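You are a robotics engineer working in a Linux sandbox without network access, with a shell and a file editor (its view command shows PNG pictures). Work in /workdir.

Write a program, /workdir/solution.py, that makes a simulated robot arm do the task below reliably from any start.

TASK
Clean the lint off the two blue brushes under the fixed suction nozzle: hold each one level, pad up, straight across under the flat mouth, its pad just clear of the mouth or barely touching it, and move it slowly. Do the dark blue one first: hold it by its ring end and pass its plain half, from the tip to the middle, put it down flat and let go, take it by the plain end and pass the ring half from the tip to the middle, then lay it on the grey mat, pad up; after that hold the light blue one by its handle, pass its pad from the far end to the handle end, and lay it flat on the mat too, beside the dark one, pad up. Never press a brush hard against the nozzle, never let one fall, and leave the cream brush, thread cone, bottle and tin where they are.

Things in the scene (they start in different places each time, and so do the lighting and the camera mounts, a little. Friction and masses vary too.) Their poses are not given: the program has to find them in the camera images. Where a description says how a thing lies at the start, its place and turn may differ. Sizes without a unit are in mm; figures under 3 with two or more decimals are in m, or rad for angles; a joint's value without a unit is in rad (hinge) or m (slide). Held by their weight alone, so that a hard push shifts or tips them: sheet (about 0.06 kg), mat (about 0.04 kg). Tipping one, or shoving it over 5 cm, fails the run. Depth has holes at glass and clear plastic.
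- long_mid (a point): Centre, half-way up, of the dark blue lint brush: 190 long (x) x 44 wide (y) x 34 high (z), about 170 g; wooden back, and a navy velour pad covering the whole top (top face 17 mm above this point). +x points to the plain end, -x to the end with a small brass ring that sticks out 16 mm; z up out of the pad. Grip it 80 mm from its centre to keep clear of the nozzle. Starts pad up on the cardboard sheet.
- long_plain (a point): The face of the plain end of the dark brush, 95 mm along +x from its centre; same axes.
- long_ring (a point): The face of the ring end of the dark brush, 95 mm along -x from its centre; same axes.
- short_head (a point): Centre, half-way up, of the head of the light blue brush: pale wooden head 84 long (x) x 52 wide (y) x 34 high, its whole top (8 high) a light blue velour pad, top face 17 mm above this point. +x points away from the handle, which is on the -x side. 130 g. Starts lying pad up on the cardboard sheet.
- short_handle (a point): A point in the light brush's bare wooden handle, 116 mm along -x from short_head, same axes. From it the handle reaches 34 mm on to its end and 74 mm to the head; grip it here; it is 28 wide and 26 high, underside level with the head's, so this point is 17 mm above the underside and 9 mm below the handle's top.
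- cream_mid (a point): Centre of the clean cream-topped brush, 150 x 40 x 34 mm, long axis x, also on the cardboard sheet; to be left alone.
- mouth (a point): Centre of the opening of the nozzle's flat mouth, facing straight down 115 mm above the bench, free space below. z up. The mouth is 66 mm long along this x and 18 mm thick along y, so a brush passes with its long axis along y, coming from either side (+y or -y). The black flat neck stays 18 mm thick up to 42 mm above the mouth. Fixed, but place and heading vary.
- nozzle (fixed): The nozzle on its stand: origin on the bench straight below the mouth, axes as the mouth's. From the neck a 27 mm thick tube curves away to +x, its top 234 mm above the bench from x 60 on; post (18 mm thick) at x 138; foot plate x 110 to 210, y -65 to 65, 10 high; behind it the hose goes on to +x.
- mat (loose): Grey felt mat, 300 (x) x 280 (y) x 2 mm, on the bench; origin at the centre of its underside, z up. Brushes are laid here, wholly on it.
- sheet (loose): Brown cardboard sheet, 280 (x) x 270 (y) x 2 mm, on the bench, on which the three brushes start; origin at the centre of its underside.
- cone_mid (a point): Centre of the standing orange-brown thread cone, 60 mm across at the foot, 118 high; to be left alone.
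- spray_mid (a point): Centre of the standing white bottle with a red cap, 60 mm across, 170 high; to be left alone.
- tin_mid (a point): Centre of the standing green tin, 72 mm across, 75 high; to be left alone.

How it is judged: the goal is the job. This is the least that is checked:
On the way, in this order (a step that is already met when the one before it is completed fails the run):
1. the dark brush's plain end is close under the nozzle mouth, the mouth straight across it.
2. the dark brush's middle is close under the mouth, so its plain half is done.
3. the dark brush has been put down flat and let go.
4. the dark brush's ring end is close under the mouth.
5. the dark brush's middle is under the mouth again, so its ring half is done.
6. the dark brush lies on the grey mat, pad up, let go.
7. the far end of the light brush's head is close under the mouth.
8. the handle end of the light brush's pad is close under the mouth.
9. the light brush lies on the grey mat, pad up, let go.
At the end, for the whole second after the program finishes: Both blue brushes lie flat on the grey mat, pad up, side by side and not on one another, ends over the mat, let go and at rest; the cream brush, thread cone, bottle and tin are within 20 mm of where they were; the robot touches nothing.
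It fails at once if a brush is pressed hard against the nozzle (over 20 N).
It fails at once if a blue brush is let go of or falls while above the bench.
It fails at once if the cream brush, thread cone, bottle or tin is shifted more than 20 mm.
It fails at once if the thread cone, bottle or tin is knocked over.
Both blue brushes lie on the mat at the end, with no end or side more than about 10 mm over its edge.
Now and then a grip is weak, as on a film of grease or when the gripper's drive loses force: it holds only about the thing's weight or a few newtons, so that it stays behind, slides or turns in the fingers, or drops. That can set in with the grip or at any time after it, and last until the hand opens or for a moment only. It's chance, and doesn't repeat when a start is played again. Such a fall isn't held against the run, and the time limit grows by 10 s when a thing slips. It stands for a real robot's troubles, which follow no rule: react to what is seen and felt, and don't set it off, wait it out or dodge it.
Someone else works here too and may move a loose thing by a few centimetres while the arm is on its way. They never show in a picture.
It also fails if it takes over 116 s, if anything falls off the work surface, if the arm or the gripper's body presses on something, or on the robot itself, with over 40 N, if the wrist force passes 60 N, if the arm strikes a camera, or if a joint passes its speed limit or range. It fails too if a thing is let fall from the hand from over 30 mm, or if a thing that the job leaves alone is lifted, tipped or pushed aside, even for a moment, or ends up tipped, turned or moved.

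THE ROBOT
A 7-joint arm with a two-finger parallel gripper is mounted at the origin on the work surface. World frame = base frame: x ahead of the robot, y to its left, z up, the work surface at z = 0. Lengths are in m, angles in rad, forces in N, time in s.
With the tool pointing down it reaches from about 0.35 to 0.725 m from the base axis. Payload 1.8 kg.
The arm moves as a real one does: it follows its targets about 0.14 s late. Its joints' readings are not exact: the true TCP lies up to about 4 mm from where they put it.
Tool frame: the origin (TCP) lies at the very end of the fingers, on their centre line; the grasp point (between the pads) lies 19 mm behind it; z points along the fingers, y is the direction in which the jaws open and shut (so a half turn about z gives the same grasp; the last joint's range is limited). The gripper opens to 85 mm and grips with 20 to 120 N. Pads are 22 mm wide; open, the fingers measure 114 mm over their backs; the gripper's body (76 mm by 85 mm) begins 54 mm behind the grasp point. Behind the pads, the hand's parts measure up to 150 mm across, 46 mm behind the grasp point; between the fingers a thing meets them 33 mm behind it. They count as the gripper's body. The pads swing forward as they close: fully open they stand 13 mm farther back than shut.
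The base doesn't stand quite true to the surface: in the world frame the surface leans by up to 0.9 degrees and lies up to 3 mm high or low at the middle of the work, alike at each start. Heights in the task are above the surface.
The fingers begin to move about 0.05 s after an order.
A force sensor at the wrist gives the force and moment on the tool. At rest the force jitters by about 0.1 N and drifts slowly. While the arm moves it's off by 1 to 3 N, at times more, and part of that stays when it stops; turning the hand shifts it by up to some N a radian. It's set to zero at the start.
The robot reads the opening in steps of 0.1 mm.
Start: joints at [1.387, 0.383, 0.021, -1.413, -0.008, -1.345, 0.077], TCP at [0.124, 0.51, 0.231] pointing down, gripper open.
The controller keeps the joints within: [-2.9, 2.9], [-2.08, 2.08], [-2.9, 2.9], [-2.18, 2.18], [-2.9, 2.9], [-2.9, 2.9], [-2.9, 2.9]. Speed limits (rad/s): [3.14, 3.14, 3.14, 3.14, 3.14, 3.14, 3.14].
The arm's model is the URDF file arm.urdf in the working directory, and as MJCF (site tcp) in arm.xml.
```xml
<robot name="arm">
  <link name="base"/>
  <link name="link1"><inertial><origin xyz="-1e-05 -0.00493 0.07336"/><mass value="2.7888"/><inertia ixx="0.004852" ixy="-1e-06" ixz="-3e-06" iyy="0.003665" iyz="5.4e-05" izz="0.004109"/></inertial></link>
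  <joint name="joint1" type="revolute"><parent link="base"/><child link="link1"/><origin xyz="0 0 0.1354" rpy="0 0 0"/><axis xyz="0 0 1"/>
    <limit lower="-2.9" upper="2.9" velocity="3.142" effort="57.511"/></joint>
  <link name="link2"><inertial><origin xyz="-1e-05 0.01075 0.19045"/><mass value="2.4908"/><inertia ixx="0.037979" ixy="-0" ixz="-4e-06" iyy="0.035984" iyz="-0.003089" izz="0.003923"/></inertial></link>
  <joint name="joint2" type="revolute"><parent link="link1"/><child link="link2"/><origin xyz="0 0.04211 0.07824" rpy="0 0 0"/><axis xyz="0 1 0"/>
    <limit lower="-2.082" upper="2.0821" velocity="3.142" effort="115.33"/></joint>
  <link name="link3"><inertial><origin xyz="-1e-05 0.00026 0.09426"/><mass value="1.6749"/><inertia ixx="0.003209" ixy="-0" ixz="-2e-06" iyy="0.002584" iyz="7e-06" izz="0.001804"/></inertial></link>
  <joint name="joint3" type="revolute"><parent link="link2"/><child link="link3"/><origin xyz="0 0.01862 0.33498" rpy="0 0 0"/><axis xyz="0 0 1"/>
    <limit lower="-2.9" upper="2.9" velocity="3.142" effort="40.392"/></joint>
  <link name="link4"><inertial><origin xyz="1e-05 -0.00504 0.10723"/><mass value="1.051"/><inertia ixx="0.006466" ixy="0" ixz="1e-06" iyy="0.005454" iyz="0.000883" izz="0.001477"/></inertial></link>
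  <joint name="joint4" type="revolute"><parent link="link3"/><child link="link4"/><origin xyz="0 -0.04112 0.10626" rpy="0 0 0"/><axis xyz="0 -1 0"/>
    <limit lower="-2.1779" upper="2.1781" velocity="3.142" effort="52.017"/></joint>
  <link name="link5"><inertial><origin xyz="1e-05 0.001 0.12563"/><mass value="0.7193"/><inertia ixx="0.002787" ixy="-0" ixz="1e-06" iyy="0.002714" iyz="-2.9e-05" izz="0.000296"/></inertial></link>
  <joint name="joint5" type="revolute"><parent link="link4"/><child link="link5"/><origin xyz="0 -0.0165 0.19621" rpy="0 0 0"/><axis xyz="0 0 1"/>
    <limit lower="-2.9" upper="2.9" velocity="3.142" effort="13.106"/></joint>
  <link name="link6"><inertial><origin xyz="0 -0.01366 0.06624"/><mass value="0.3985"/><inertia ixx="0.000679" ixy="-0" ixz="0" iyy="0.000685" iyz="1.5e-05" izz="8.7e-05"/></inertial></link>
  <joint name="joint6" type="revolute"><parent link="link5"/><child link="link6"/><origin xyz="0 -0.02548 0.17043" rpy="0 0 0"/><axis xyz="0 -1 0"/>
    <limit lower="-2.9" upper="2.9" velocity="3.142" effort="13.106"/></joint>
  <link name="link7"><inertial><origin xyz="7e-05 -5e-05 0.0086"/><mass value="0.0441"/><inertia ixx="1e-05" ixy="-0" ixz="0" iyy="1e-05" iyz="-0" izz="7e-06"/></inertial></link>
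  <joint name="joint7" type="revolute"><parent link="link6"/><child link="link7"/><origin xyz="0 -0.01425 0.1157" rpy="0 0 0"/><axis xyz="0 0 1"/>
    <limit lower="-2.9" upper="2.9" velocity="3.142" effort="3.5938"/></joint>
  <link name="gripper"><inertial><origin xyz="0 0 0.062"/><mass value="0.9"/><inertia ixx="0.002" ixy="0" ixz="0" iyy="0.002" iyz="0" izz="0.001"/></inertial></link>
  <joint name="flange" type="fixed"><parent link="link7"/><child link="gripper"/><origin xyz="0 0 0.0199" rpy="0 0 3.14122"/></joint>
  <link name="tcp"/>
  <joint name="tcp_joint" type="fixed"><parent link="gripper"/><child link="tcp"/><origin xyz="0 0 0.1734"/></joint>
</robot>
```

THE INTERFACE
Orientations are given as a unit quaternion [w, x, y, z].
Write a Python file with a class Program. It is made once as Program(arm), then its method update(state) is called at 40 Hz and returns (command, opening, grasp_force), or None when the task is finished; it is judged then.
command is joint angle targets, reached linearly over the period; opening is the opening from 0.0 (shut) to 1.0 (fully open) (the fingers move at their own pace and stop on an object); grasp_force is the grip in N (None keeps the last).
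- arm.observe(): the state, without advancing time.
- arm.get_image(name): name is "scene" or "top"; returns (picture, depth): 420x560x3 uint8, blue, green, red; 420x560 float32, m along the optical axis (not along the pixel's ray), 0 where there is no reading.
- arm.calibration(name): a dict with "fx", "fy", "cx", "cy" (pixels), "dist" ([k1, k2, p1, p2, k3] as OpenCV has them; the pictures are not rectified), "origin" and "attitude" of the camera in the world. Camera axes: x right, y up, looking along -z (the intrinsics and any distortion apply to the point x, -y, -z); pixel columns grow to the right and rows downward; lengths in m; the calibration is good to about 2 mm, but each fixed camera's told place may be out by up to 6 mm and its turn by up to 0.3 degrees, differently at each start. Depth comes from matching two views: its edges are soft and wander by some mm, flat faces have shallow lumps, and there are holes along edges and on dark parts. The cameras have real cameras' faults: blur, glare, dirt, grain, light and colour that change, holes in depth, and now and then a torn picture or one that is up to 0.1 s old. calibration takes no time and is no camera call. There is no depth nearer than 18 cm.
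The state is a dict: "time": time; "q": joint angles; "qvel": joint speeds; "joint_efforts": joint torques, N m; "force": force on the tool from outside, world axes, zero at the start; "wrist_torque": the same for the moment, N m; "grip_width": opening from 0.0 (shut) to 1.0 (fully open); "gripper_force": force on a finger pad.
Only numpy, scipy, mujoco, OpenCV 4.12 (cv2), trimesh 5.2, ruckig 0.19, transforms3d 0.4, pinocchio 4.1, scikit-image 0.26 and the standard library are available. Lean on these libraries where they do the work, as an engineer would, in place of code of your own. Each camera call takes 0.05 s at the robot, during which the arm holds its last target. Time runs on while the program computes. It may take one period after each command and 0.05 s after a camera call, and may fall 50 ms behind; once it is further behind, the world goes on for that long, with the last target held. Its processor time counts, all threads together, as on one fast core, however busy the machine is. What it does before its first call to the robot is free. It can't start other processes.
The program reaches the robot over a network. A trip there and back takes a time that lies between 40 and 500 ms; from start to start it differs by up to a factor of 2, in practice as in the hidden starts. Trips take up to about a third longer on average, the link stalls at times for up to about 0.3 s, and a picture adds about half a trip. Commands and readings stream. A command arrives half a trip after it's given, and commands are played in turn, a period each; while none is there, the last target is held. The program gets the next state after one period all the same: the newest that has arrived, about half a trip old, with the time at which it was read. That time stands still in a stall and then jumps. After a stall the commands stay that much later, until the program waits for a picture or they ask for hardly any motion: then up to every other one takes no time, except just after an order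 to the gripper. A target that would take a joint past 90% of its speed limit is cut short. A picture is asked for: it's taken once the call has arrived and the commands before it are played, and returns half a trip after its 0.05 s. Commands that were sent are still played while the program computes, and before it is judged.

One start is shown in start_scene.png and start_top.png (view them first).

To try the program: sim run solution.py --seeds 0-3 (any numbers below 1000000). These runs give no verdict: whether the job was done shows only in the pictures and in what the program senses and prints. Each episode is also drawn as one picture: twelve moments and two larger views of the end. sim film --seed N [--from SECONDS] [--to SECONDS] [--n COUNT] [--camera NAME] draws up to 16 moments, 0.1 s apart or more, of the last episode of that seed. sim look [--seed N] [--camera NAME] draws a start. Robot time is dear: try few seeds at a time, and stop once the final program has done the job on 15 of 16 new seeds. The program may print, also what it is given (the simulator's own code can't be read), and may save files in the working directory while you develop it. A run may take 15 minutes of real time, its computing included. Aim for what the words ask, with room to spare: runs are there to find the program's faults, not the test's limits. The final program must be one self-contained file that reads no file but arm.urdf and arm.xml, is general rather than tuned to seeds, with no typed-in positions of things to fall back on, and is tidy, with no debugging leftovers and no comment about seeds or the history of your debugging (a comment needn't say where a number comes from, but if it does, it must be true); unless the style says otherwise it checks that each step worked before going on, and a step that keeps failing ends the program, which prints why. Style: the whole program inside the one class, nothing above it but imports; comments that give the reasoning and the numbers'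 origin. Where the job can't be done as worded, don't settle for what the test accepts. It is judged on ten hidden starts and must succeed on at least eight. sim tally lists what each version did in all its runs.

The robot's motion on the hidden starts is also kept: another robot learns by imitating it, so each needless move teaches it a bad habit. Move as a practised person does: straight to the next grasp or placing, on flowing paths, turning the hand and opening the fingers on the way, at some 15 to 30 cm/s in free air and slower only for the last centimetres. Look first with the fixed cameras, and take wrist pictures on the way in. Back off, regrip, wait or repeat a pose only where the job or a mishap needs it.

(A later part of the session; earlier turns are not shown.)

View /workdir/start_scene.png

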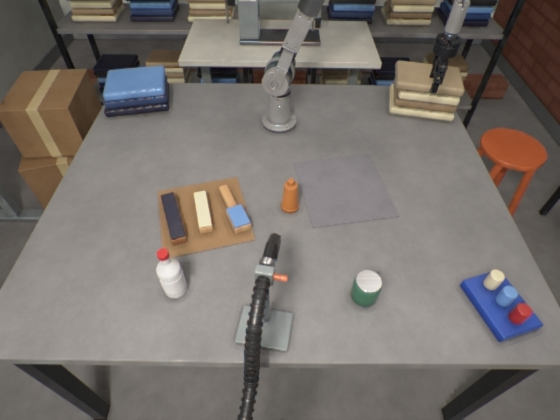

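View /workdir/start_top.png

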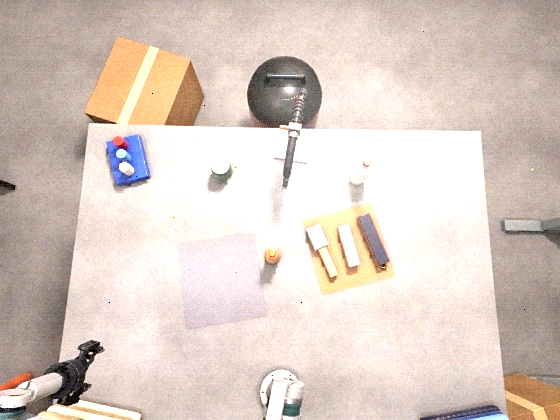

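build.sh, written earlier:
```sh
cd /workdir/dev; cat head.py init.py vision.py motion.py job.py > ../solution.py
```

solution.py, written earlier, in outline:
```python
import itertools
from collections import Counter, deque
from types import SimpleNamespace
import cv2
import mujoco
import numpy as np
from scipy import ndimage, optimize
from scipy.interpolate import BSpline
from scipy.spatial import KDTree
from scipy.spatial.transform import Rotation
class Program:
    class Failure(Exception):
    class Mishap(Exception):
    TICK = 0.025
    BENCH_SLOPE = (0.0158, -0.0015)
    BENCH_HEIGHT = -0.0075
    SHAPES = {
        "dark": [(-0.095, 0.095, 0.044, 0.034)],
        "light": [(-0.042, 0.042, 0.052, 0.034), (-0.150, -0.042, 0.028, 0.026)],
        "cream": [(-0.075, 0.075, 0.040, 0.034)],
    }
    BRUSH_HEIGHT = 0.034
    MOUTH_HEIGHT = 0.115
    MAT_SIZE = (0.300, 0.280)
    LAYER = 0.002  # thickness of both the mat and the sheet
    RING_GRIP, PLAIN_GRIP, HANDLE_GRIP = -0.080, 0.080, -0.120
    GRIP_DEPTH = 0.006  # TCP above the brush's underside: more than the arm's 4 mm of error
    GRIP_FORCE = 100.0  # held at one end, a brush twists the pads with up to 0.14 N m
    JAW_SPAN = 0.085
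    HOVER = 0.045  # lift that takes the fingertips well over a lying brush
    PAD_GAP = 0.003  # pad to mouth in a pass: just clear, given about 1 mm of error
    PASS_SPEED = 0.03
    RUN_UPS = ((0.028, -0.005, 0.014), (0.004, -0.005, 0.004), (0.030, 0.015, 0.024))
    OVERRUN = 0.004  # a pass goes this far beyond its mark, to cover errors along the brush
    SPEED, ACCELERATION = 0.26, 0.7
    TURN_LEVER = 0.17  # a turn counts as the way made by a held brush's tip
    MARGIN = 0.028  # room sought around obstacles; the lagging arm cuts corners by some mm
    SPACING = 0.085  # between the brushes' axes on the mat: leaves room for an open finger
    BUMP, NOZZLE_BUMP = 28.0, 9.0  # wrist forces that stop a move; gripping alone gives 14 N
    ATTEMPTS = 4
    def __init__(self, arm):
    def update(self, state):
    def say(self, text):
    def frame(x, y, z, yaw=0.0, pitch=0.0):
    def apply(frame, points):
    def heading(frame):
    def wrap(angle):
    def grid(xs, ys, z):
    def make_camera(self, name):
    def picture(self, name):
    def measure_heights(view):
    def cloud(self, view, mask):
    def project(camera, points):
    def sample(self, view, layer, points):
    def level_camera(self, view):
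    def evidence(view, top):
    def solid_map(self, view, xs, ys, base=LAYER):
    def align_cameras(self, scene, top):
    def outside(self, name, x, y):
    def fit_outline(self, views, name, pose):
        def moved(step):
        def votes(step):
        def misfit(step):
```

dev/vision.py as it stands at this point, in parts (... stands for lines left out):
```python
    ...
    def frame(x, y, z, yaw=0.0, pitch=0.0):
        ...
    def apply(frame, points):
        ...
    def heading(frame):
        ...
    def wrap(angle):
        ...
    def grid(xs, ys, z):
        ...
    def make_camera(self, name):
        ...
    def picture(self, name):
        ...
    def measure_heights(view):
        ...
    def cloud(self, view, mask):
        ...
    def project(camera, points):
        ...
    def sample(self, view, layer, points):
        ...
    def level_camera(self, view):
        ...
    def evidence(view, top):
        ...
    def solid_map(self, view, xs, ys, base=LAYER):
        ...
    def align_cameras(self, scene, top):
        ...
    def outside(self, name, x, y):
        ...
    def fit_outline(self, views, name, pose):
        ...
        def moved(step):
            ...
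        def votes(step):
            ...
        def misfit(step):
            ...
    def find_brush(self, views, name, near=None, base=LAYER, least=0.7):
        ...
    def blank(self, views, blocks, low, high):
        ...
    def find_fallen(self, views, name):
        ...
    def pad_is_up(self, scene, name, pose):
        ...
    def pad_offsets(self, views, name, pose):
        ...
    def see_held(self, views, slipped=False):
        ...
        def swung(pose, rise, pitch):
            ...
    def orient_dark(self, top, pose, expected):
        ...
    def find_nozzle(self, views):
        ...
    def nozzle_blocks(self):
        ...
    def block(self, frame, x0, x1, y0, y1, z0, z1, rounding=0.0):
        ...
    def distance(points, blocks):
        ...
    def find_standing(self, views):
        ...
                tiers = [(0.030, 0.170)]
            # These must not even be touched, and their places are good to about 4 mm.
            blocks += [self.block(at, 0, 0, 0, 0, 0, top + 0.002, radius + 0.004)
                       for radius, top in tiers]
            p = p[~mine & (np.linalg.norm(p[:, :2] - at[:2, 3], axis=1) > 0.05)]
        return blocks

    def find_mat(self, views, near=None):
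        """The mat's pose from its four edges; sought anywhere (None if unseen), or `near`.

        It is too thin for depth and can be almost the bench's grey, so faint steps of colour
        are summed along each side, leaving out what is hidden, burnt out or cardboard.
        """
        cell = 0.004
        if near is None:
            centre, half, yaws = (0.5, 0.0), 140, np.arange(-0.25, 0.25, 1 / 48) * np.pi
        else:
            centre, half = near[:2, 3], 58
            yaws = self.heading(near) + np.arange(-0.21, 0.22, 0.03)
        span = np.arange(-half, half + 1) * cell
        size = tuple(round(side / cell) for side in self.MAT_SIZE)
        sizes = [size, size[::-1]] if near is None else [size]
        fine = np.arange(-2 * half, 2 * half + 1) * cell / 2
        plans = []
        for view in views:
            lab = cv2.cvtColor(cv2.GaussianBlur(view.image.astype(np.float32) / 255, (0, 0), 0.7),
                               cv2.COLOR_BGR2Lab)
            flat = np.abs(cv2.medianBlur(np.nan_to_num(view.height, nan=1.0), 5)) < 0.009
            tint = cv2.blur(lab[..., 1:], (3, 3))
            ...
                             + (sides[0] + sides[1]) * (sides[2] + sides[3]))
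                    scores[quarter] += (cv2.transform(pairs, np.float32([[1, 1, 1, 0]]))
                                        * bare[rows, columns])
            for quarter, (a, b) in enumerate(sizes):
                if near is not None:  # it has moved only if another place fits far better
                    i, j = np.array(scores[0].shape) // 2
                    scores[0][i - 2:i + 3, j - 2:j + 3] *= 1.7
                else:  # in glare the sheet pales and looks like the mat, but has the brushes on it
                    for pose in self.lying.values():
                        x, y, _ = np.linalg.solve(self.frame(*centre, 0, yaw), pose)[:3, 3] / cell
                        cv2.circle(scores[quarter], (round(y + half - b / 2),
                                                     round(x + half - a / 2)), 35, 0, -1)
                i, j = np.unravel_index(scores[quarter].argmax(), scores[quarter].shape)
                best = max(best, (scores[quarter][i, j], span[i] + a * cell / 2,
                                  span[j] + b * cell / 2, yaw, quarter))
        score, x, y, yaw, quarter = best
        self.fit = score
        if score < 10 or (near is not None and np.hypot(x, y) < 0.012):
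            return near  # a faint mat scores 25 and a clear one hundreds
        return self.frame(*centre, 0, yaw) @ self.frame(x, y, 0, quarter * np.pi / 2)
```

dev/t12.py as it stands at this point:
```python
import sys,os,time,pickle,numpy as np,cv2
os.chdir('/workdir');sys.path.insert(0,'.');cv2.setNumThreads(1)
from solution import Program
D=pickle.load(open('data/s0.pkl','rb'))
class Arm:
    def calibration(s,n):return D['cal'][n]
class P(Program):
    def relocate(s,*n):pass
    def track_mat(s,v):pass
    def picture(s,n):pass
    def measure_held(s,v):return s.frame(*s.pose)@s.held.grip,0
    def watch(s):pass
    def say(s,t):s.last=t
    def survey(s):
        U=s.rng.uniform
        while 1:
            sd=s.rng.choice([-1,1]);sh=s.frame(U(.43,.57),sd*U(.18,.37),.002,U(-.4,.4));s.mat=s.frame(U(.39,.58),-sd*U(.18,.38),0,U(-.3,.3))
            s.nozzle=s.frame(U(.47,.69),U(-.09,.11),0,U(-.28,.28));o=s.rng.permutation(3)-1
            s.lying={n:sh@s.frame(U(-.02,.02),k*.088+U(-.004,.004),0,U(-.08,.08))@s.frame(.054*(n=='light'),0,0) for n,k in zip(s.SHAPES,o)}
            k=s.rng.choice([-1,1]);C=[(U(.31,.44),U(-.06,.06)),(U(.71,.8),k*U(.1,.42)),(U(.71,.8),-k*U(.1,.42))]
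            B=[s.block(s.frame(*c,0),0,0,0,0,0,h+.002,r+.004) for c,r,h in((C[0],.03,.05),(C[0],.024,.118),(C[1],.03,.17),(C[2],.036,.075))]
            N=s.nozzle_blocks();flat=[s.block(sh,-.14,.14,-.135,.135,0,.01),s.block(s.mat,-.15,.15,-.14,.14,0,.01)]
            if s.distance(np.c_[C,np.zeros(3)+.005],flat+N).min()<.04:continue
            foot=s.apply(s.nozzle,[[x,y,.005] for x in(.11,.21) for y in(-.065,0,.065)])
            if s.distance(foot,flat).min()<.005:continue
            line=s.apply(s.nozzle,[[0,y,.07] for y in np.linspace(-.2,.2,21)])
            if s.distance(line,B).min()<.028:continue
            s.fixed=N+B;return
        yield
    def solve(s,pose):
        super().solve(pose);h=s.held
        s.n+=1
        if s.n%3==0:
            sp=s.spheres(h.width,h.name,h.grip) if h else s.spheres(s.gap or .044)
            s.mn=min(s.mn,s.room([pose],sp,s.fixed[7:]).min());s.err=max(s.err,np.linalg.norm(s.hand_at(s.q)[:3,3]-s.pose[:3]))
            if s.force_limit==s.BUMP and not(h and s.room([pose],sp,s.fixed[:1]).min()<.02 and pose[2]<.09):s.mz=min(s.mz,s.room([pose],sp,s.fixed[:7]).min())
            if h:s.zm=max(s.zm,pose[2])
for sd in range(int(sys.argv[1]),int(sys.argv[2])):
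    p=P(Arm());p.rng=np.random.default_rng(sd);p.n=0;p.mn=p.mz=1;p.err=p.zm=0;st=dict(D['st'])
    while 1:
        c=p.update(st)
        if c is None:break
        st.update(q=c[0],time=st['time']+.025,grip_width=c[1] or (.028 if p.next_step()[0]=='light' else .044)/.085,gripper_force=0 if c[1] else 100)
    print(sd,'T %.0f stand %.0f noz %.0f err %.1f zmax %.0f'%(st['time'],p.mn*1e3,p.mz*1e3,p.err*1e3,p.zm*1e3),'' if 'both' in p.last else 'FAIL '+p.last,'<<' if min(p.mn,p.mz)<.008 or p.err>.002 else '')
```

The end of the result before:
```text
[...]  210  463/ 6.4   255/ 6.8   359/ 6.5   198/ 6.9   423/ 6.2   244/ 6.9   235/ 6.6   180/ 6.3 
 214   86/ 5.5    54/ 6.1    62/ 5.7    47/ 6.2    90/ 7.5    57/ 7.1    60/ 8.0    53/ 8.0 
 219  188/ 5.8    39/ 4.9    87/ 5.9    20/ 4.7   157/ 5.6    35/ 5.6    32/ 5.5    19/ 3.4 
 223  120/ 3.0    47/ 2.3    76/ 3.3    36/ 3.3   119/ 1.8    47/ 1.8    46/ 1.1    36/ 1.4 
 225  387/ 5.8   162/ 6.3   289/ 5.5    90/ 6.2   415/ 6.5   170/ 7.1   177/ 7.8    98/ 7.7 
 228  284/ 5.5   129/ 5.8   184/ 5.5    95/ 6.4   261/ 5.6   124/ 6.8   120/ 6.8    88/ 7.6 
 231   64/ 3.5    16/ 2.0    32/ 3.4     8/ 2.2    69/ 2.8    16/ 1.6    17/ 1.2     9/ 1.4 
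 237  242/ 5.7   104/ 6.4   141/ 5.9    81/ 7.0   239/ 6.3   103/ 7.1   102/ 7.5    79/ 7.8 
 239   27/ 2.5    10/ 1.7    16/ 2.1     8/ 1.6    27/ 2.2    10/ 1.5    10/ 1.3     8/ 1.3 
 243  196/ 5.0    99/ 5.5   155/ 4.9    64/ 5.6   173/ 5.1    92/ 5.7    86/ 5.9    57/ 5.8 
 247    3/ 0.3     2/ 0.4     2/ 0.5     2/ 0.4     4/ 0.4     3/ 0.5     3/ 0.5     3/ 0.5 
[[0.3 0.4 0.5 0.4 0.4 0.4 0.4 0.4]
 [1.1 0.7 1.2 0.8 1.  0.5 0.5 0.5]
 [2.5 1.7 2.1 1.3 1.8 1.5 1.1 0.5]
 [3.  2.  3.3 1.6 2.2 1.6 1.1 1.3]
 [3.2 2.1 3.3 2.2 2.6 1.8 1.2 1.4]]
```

```bash
cd /workdir; cat > dev/t15.py <<'P'
import sys,os,pickle,glob,numpy as np,cv2,re
os.chdir('/workdir');sys.path.insert(0,'.')
from solution import Program
class Arm:
    def __init__(s,d):s.d=d;s.i=0
    def calibration(s,n):return s.d['cal'][n]
    def get_image(s,n):return s.d[n][s.i]
T=[]
for sd in (5,9,239,247,231):
    d=pickle.load(open(f'data/s{sd}.pkl','rb'));a=Arm(d);p=Program(a);p.state=d['st'];list(p.survey())
    if sd==247:p.mat=p.frame(.585,-.275,0,.15)
    g=p.apply(p.mat,p.grid(np.arange(-.28,.28,.002),np.arange(-.28,.28,.002),.001));row=[]
    for v in p.look():
        im=p.sample(v,v.image,g).astype(np.float32);m=np.median(im.reshape(-1,3),0)
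        row.append(np.clip(128+4*(im-m),0,255).astype('u1'))
        h=p.sample(v,np.nan_to_num(v.height),g);row.append(cv2.applyColorMap(np.clip(128+h*2e4,0,255).astype('u1'),cv2.COLORMAP_JET))
    T.append(np.hstack(row))
cv2.imwrite('/tmp/a.png',np.vstack(T))
P
python dev/t15.py
```

View /tmp/a.png

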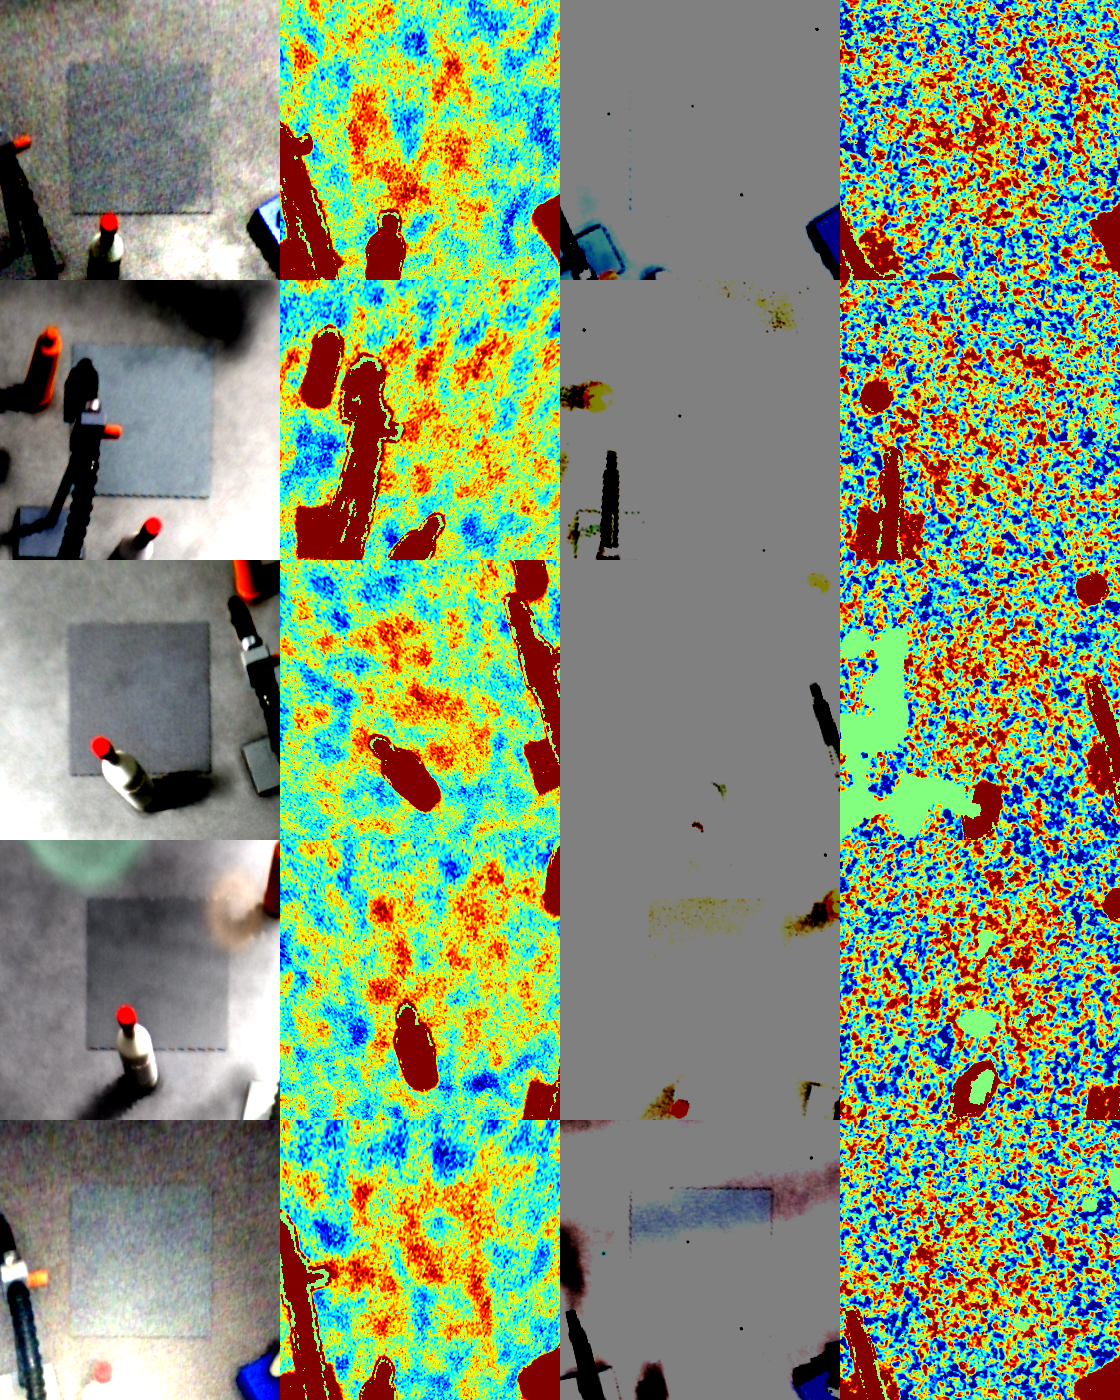

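```bash
cd /workdir; cat > dev/t16.py <<'P'
import sys,os,pickle,glob,numpy as np,cv2,re
os.chdir('/workdir');sys.path.insert(0,'.')
from solution import Program
class Arm:
    def __init__(s,d):s.d=d;s.i=0
    def calibration(s,n):return s.d['cal'][n]
    def get_image(s,n):return s.d[n][s.i]
T=[]
for f in sorted(glob.glob('data/s*.pkl'),key=lambda f:int(f[6:-4])):
    d=pickle.load(open(f,'rb'));a=Arm(d);p=Program(a);p.state=d['st'];list(p.survey())
    if '247' in f:p.mat=p.frame(.585,-.275,0,.15)@p.frame(-.012,.035,0)
    span=np.arange(-140,141)*.004;g=p.grid(.5+span,span,.001);H=W=0
    for v in p.look():
        flat=np.abs(cv2.medianBlur(np.nan_to_num(v.height,nan=1.),5))<.009
        flat=cv2.erode(flat.astype('f4'),np.ones((7,7),'u1'))
        H=H+p.sample(v,np.nan_to_num(v.height).clip(-.012,.012)*flat,g);W=W+p.sample(v,flat,g)
    S=lambda x,k:cv2.boxFilter(x,-1,(k,k),normalize=False,borderType=cv2.BORDER_CONSTANT)
    rise=S(H,61)/(S(W,61)+300)-(S(H,111)-S(H,79))/(S(W,111)-S(W,79)+300)
    i,j=np.round((p.mat[:2,3]-[.5,0])/.004+140).astype(int)
    far=(np.hypot(*(g[...,:2]-p.mat[:2,3]).T).T>.2)
    for b in p.lying.values():far&=np.hypot(*(g[...,:2]-b[:2,3]).T).T>.14
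    far[:37]=far[-37:]=0;far[:,:37]=far[:,-37:]=0
    print(f[6:-4],'true %.2f false max %.2f p95 %.2f'%(rise[i,j]*1e3,rise[far].max()*1e3,np.percentile(rise[far],95)*1e3))
    im=cv2.applyColorMap(np.clip(128+rise*6e4,0,255).astype('u1'),cv2.COLORMAP_JET);cv2.circle(im,(int(j),int(i)),4,(255,255,255),-1);T.append(im)
cv2.imwrite('/tmp/a.png',np.vstack([np.hstack(T[i*7:i*7+7]) for i in range(4)]))
P
python dev/t16.py
```

```text
0 true 1.34 false max 0.73 p95 0.44
1 true 1.81 false max 0.80 p95 0.42
2 true 1.73 false max 1.06 p95 0.47
3 true 1.60 false max 0.74 p95 0.36
4 true 1.79 false max 0.81 p95 0.35
5 true 1.77 false max 0.64 p95 0.29
6 true 2.23 false max 0.84 p95 0.37
7 true 1.96 false max 0.66 p95 0.38
8 true 1.62 false max 1.11 p95 0.45
9 true 1.69 false max 0.80 p95 0.40
10 true 1.76 false max 0.79 p95 0.38
11 true 1.60 false max 0.71 p95 0.39
12 true 1.68 false max 0.71 p95 0.38
13 true 1.80 false max 0.85 p95 0.41
14 true 1.66 false max 0.87 p95 0.43
15 true 2.24 false max 1.02 p95 0.55
105 true 1.57 false max 0.72 p95 0.30
210 true 1.66 false max 0.65 p95 0.37
214 true 1.63 false max 0.76 p95 0.25
219 true 2.02 false max 0.89 p95 0.46
223 true 1.96 false max 1.25 p95 0.48
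225 true 1.89 false max 1.14 p95 0.56
228 true 1.89 false max 0.87 p95 0.41
231 true 2.05 false max 0.71 p95 0.33
237 true 1.89 false max 1.20 p95 0.47
239 true 1.70 false max 0.65 p95 0.39
243 true 1.60 false max 1.30 p95 0.42
247 true 1.97 false max 0.65 p95 0.34
```

```bash
cd /workdir; python - <<'P'
def edit(p,*pairs):
    s=open(p).read()
    for a,b in pairs:
        assert s.count(a)==1,(p,a,s.count(a))
        s=s.replace(a,b)
    open(p,'w').write(s)
edit('dev/vision.py',('''                else:  # in glare the sheet pales and looks like the mat, but has the brushes on it
                    for pose in self.lying.values():
                        x, y, _ = np.linalg.solve(self.frame(*centre, 0, yaw), pose)[:3, 3] / cell
                        cv2.circle(scores[quarter], (round(y + half - b / 2),
                                                     round(x + half - a / 2)), 35, 0, -1)
''','''                else:
                    scores[quarter] *= cv2.warpAffine(odds, turn, odds.shape)[
                        a // 2:a // 2 - a, b // 2:b // 2 - b]
'''),('''    def find_mat(self, views, near=None):''','''    def mat_odds(self, views, points):
        """For a 4 mm grid of points, how much each looks in depth like the mat's centre (0 to 1).

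        The mat's 2 mm are lost in the lumps, but show in the mean height of a 244 mm square
        against a frame around the mat. That tells it from a lens flare or a shadow.
        """
        plan = 0
        for view in views:
            flat = np.abs(cv2.medianBlur(np.nan_to_num(view.height, nan=1.0), 5)) < 0.009
            flat = cv2.erode(flat.astype(np.float32), np.ones((7, 7), np.uint8))
            height = np.nan_to_num(view.height).clip(-0.012, 0.012)
            plan = plan + self.sample(view, np.dstack([height * flat, flat]), points)
        square, inner, outer = (cv2.boxFilter(plan, -1, (size, size), normalize=False,
                                              borderType=cv2.BORDER_CONSTANT)
                                for size in (61, 79, 111))
        inside, around = (sums[..., 0] / (sums[..., 1] + 300) for sums in (square, outer - inner))
        odds = np.clip((inside - around) / (0.75 * self.LAYER), 0, 1) ** 2
        for pose in self.lying.values():  # the sheet is as thick, and pales in glare
            odds[np.linalg.norm(points - pose[:3, 3], axis=2) < 0.14] = 0
        return odds

    def find_mat(self, views, near=None):'''),
('''        It is too thin for depth and can be almost the bench's grey, so faint steps of colour
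        are summed along each side, leaving out what is hidden, burnt out or cardboard.''',
'''        Its edges do not show in depth and it can be almost the bench's grey, so faint steps of
        colour are summed along each side, leaving out what is hidden, burnt out or cardboard.'''),
('''        sizes = [size, size[::-1]] if near is None else [size]
''','''        sizes = [size]
        if near is None:
            sizes.append(size[::-1])
            odds = self.mat_odds(views, self.grid(centre[0] + span, centre[1] + span, 0.0))
'''),
('''        if score < 10 or (near is not None and np.hypot(x, y) < 0.012):
            return near  # a faint mat scores 25 and a clear one hundreds
''','''        if score < 2 or (near is not None and np.hypot(x, y) < 0.012):
            return near  # the faintest mats score about 8, clear ones hundreds
'''))
s=open('dev/t14.py').read()
import re
s=re.sub(r"V=\{.*\n","V={'base':src}\n",s).replace("p.frame(.585,-.275,0,.15)","p.frame(.585,-.275,0,.15)@p.frame(-.012,.035,0);print(p.fit)")
open('dev/t14.py','w').write(s)
P
sh dev/build.sh; python dev/t14.py | tr '\n' '|'; python dev/t13.py >/dev/null; cat dev/t9.py dev/t10.py dev/t11.py | head -80
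```

View /tmp/o.png

```text
['base']|   0  446/ 5.6 |   1   59/ 3.7 |   2  304/ 5.9 |   3  107/ 6.2 |   4  198/ 7.0 |   5   26/ 1.4 |   6  336/ 4.5 |   7  253/ 5.7 |   8  370/ 5.2 |   9   29/ 3.8 |  10  488/ 6.5 |  11  287/ 6.4 |  12  423/ 6.5 |  13  351/ 5.9 |  14  211/ 4.2 |  15  464/ 6.0 | 105  235/ 8.0 | 210  463/ 6.8 | 214   86/ 6.4 | 219  188/ 5.8 | 223  120/ 3.3 | 225  387/ 5.8 | 228  284/ 5.5 | 231   64/ 3.5 | 237  242/ 5.7 | 239   27/ 3.3 | 243  196/ 6.4 |5.8238115| 247    6/ 3.8 |[[1.4]| [3.3]| [3.3]| [3.5]| [3.7]]|# replay of the grip monitor on logged holds
from t6 import *
from collections import deque
for sd in sys.argv[1:]:
    d,p=load(sd);o=[];p.held=None
    for i,l in enumerate(d['L']):
        p.state=l[0];p.pose=l[2];p.feel()
        if not l[4]:
            if p.held:o.append('[min %.3f]'%mn)
            p.held=None
            if l[3]>0:un=p.felt(10)
            continue
        if not p.held:
            h=next((I[5] for I in d['I'] if I[0]>=i and I[5]),None)
            if h is None:break
            p.held=NS(**h);p.held.__dict__.update(width=.044 if h['name']=='dark' else .028,lifted_at=.016,airborne=0,moment=None,slack=0,unloaded=un);mn=1;done=0
        if done:continue
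        r=p.grip_trouble()
        if p.held.moment is not None and p.held.airborne>8:mn=min(mn,-p.held.slack)
        if r:o.append('%.1f %s'%(l[0]['time'],r[:12]));done=1
    print(sd,*o)
from t6 import *
R=[]
for sd in sys.argv[1:]:
    d,p=load(sd);r=[]
    for I in d['I']:
        if I[5] and I[1]=='scene':
            v=view(p,I);u,w=np.int32(p.project(v.camera,p.apply(d['nozzle'],[0,0,.115])));r.append(cv2.resize(v.image[w-60:w+40,u-100:u+100],None,fx=1.6,fy=1.6,interpolation=2))
    R.append(np.hstack(r[:6]))
cv2.imwrite('/tmp/p2.png',np.vstack(R))
from t6 import *
d,p=load(sys.argv[1]);R=[]
for I in d['I']:
    if float(sys.argv[2])<d['L'][I[0]-1][0]['time']<float(sys.argv[3]):
        v=view(p,I);u,w=np.int32(p.project(v.camera,I[4][:3]));u=np.clip(u,90,470);w=np.clip(w,70,350);R.append(cv2.resize(v.image[w-70:w+70,u-90:u+90],None,fx=2.6,fy=2.6,interpolation=2))
cv2.imwrite('/tmp/p2.png',np.hstack(R[:4]))
```

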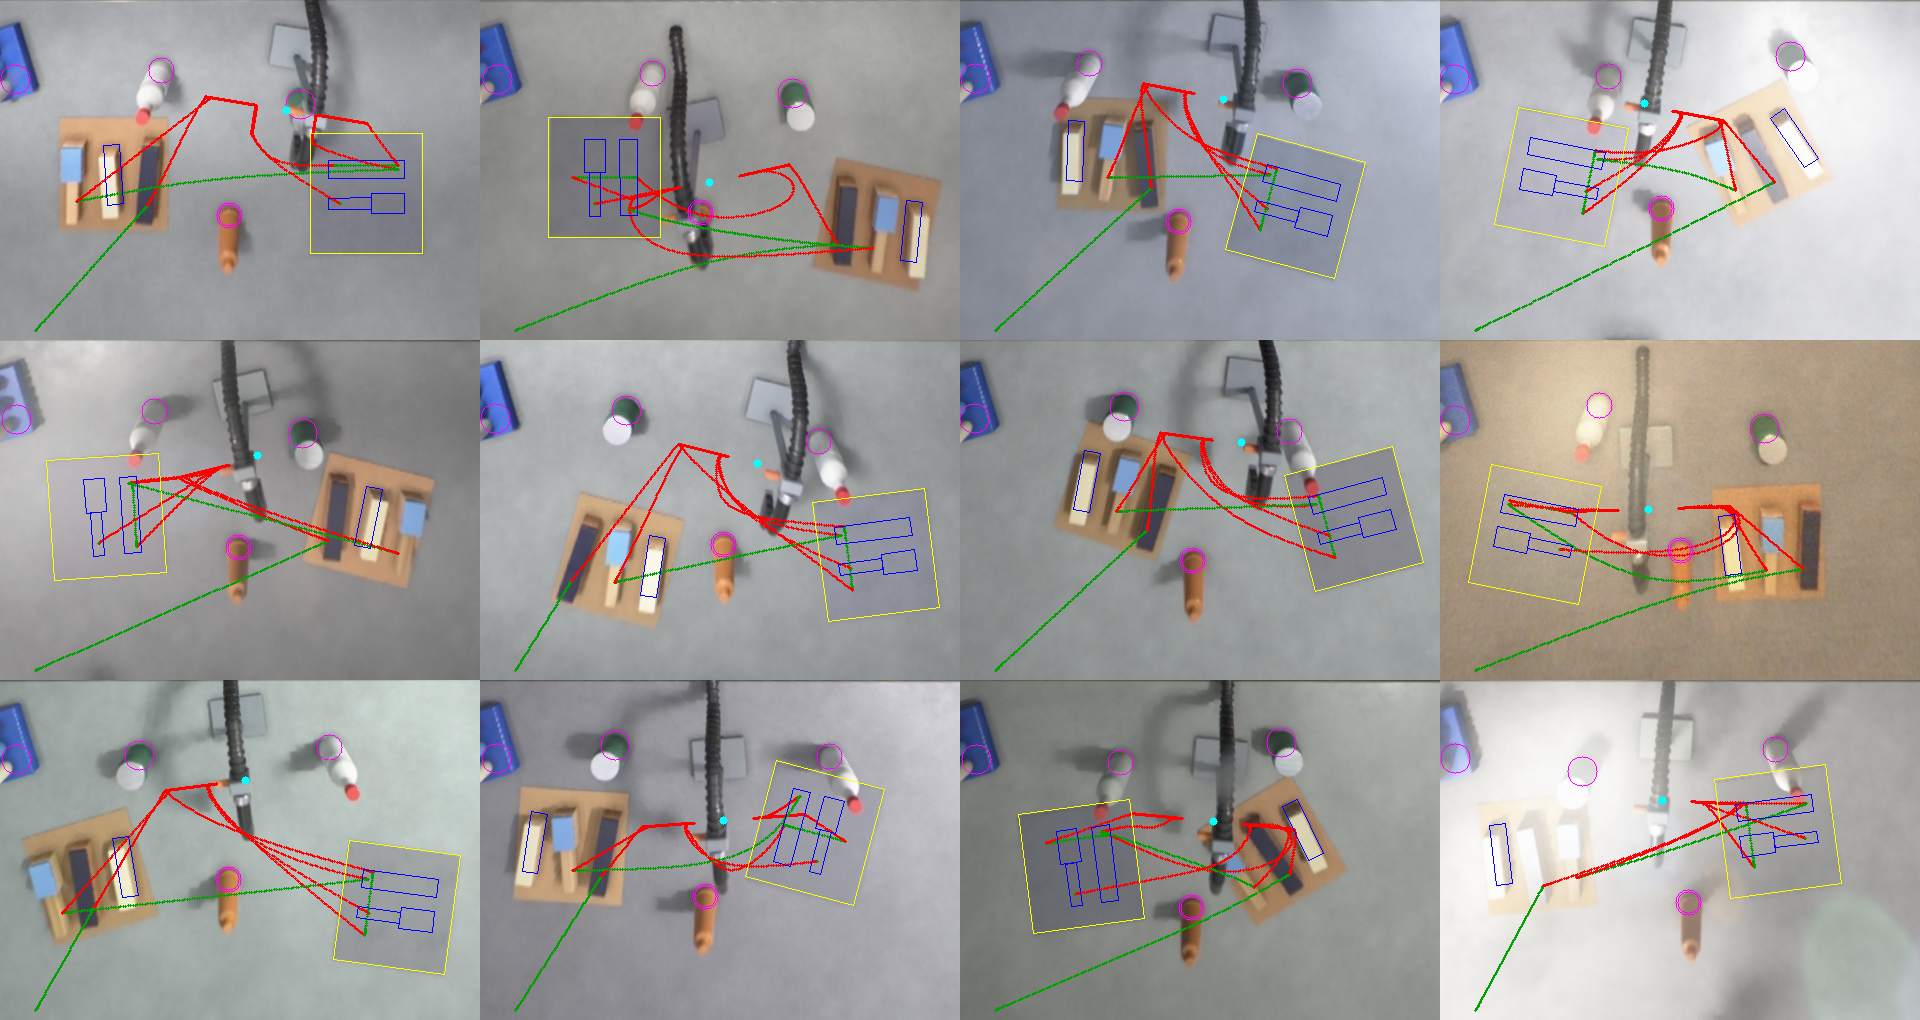

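```bash
cd /workdir; python - <<'P'
p='dev/vision.py';s=open(p).read()
a='''        if score < 2 or (near is not None and np.hypot(x, y) < 0.012):
            return near  # the faintest mats score about 8, clear ones hundreds
'''
assert a in s
s=s.replace(a,'''        # The faintest mats score about 6 and clear ones hundreds. Later the arm hides parts and
        # casts shadows, so it takes more to believe that the mat has moved.
        if score < 2 or (near is not None and (score < 10 or np.hypot(x, y) < 0.012)):
            return near
''');open(p,'w').write(s)
s=open('dev/t12.py').read()
s=s.replace("if s.distance(line,B).min()<.028:continue","if s.distance(line,B).min()>.028:continue\n            if s.distance(s.apply(s.nozzle,[[0,y,.1] for y in np.linspace(-.1,.1,21)]),B[:3]).min()<.018:continue\n            s.rel=(s.apply(np.linalg.inv(s.nozzle),np.c_[C,np.zeros(3)])[:,:2]*1e3).round().astype(int).tolist()").replace("U(.71,.8)","U(.69,.8)").replace("U(-.09,.11)","U(-.12,.12)").replace("flat+N).min()<.04","flat+N[3:]).min()<.04").replace("print(sd,","print(sd,p.rel,")
open('dev/t17.py','w').write(s)
P
sh dev/build.sh; nproc; for k in 0 1 2 3; do python dev/t17.py $((k*15)) $((k*15+15)) > /tmp/t$k.txt 2>&1 & done; wait; cat /tmp/t[0-3].txt | cut -c1-330
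python - <<'P'
import cv2,numpy as np
cv2.imwrite('/tmp/a.png',np.vstack([cv2.imread(f'/workdir/pics/film_47_{s}.png')[675:] for s in (106,107,108,109)]))
P
```

View /tmp/a.png

View /workdir/pics/film_47_104.png

```text
4
0 [[-51, 15], [298, -229], [242, 474]] T 45 stand -0 noz 20 err 0.0 zmax 123  <<
1 [[-304, 32], [22, 168], [97, -315]] T 41 stand 22 noz 20 err 0.0 zmax 84  
2 [[-242, -148], [60, 163], [137, -440]] T 39 stand 24 noz 21 err 0.0 zmax 84  
3 [[-50, -93], [144, 368], [309, -246]] T 43 stand 2 noz 21 err 0.0 zmax 152  <<
4 [[-328, -52], [88, -253], [50, 94]] T 38 stand -2 noz 21 err 0.0 zmax 84  <<
5 [[-263, 21], [76, -217], [19, 152]] T 43 stand -1 noz 5 err 0.0 zmax 133  <<
6 [[-295, 11], [16, -206], [144, 222]] T 42 stand 27 noz 21 err 0.0 zmax 84  
7 [[-272, -46], [30, 164], [158, -346]] T 43 stand 8 noz 20 err 0.0 zmax 84  <<
8 [[-213, -138], [219, -470], [44, 143]] T 40 stand 17 noz 20 err 0.0 zmax 84  
9 [[-293, -36], [160, -184], [18, 239]] T 41 stand 26 noz 20 err 0.0 zmax 84  
10 [[-290, 138], [175, 397], [42, -203]] T 38 stand 35 noz 20 err 0.0 zmax 84  
11 [[-53, 135], [268, -120], [287, 521]] T 41 stand 20 noz 21 err 0.0 zmax 143  
12 [[-249, 166], [215, 248], [55, -146]] T 41 stand 22 noz 21 err 0.0 zmax 84  
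13 [[-228, -144], [48, -198], [62, 343]] T 43 stand 24 noz 21 err 0.0 zmax 94  
14 [[-308, -61], [188, -209], [61, 229]] T 40 stand 75 noz 21 err 0.0 zmax 84  
15 [[-289, 117], [38, -241], [141, 105]] T 40 stand 23 noz 21 err 0.0 zmax 84  
16 [[-343, -58], [39, -201], [88, 262]] T 43 stand 26 noz 21 err 0.0 zmax 84  
17 [[-327, -100], [111, -342], [36, 135]] T 43 stand 8 noz 21 err 0.0 zmax 84  
18 [[-278, -108], [78, -224], [52, 83]] T 46 stand -3 noz 5 err 0.0 zmax 127  <<
19 [[-324, -181], [91, -362], [10, 179]] T 40 stand 28 noz 20 err 0.0 zmax 84  
20 [[-255, 115], [35, 454], [36, -36]] T 42 stand -1 noz 5 err 0.0 zmax 102  <<
21 [[-195, -198], [90, -198], [-24, 175]] T 38 stand -3 noz 21 err 0.0 zmax 84  <<
22 [[-349, 43], [99, -345], [66, 172]] T 44 stand 26 noz 21 err 0.0 zmax 84  
23 [[-270, 48], [54, -308], [35, 242]] T 40 stand 13 noz 21 err 0.0 zmax 84  
24 [[-250, -20], [51, 183], [104, -153]] T 42 stand 26 noz 21 err 0.0 zmax 84  
25 [[-357, 23], [55, 91], [70, -162]] T 40 stand -0 noz 5 err 0.0 zmax 101  <<
26 [[-305, 45], [90, -355], [36, 208]] T 43 stand 27 noz 20 err 0.0 zmax 84  
27 [[-332, -148], [84, -263], [-25, 236]] T 41 stand 17 noz 21 err 0.0 zmax 84  
28 [[-243, 131], [234, 370], [51, -222]] T 40 stand 24 noz 21 err 0.0 zmax 84  
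29 [[-354, 0], [78, 261], [36, -237]] T 39 stand 25 noz 20 err 0.0 zmax 84  
30 [[-268, 116], [39, -177], [136, 487]] T 41 stand 23 noz 20 err 0.0 zmax 84  
31 [[-253, 95], [58, -129], [172, 199]] T 40 stand 18 noz 21 err 0.0 zmax 84  
32 [[-357, -28], [-1, 237], [116, -289]] T 39 stand 23 noz 20 err 0.0 zmax 84  
33 [[-271, 125], [148, 226], [-26, -166]] T 43 stand 21 noz 21 err 0.0 zmax 84  
34 [[-369, 11], [57, 39], [-94, -429]] T 41 stand 0 noz 14 err 0.0 zmax 99  <<
35 [[-281, -169], [135, -480], [53, 233]] T 42 stand 27 noz 20 err 0.0 zmax 84  
36 [[-241, 149], [130, 282], [40, -142]] T 40 stand 14 noz 20 err 0.0 zmax 84  
37 [[-214, 128], [28, -240], [183, 269]] T 39 stand 28 noz 20 err 0.0 zmax 84  
38 [[-52, -14], [301, -196], [167, 505]] T 42 stand 1 noz 5 err 0.0 zmax 99  <<
39 [[-291, 12], [50, 143], [110, -373]] T 42 stand 18 noz 21 err 0.0 zmax 84  
40 [[-314, 174], [248, 416], [44, -224]] T 45 stand 46 noz 20 err 0.0 zmax 84  
41 [[-314, -31], [105, -284], [62, 175]] T 39 stand 38 noz 20 err 0.0 zmax 84  
42 [[-55, -6], [282, -232], [300, 302]] T 41 stand 4 noz 20 err 0.0 zmax 115  <<
43 [[-290, -113], [67, -161], [41, 239]] T 41 stand 13 noz 20 err 0.0 zmax 84  
44 [[-50, -132], [293, -207], [277, 91]] T 43 stand 17 noz 20 err 0.0 zmax 127  
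45 [[-282, -29], [56, -87], [98, 245]] T 41 stand -0 noz 21 err 0.0 zmax 84  <<
46 [[-317, 38], [64, 279], [3, -133]] T 41 stand -1 noz 20 err 0.0 zmax 84  <<
47 [[-298, 89], [-5, -405], [57, 138]] T 43 stand 18 noz 20 err 0.0 zmax 84  
48 [[-322, -78], [120, -306], [43, 70]] T 46 stand -1 noz 13 err 0.0 zmax 102  <<
49 [[-353, -33], [50, 126], [53, -321]] T 41 stand 11 noz 21 err 0.0 zmax 84  
50 [[-228, -162], [38, 230], [172, -194]] T 40 stand 27 noz 21 err 0.0 zmax 84  
51 [[-144, -177], [42, 172], [151, -253]] T 40 stand 25 noz 21 err 0.0 zmax 88  
52 [[-245, 134], [187, 166], [50, -205]] T 40 stand 32 noz 20 err 0.0 zmax 84  
53 [[-233, 84], [19, -304], [59, 170]] T 42 stand 10 noz 21 err 0.0 zmax 109  
54 [[-303, -142], [28, 208], [72, -111]] T 43 stand 11 noz 13 err 0.0 zmax 102  
55 [[-263, -92], [40, 237], [48, -187]] T 42 stand 1 noz 5 err 0.0 zmax 147  <<
56 [[-280, -73], [153, -288], [45, 239]] T 40 stand 66 noz 21 err 0.0 zmax 84  
57 [[-50, -29], [284, 147], [245, -404]] T 44 stand -1 noz 20 err 0.0 zmax 272  <<
58 [[-278, -88], [12, 193], [114, -204]] T 40 stand 27 noz 20 err 0.0 zmax 84  
59 [[-240, 159], [6, -213], [129, 296]] T 44 stand 25 noz 21 err 0.0 zmax 84
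```

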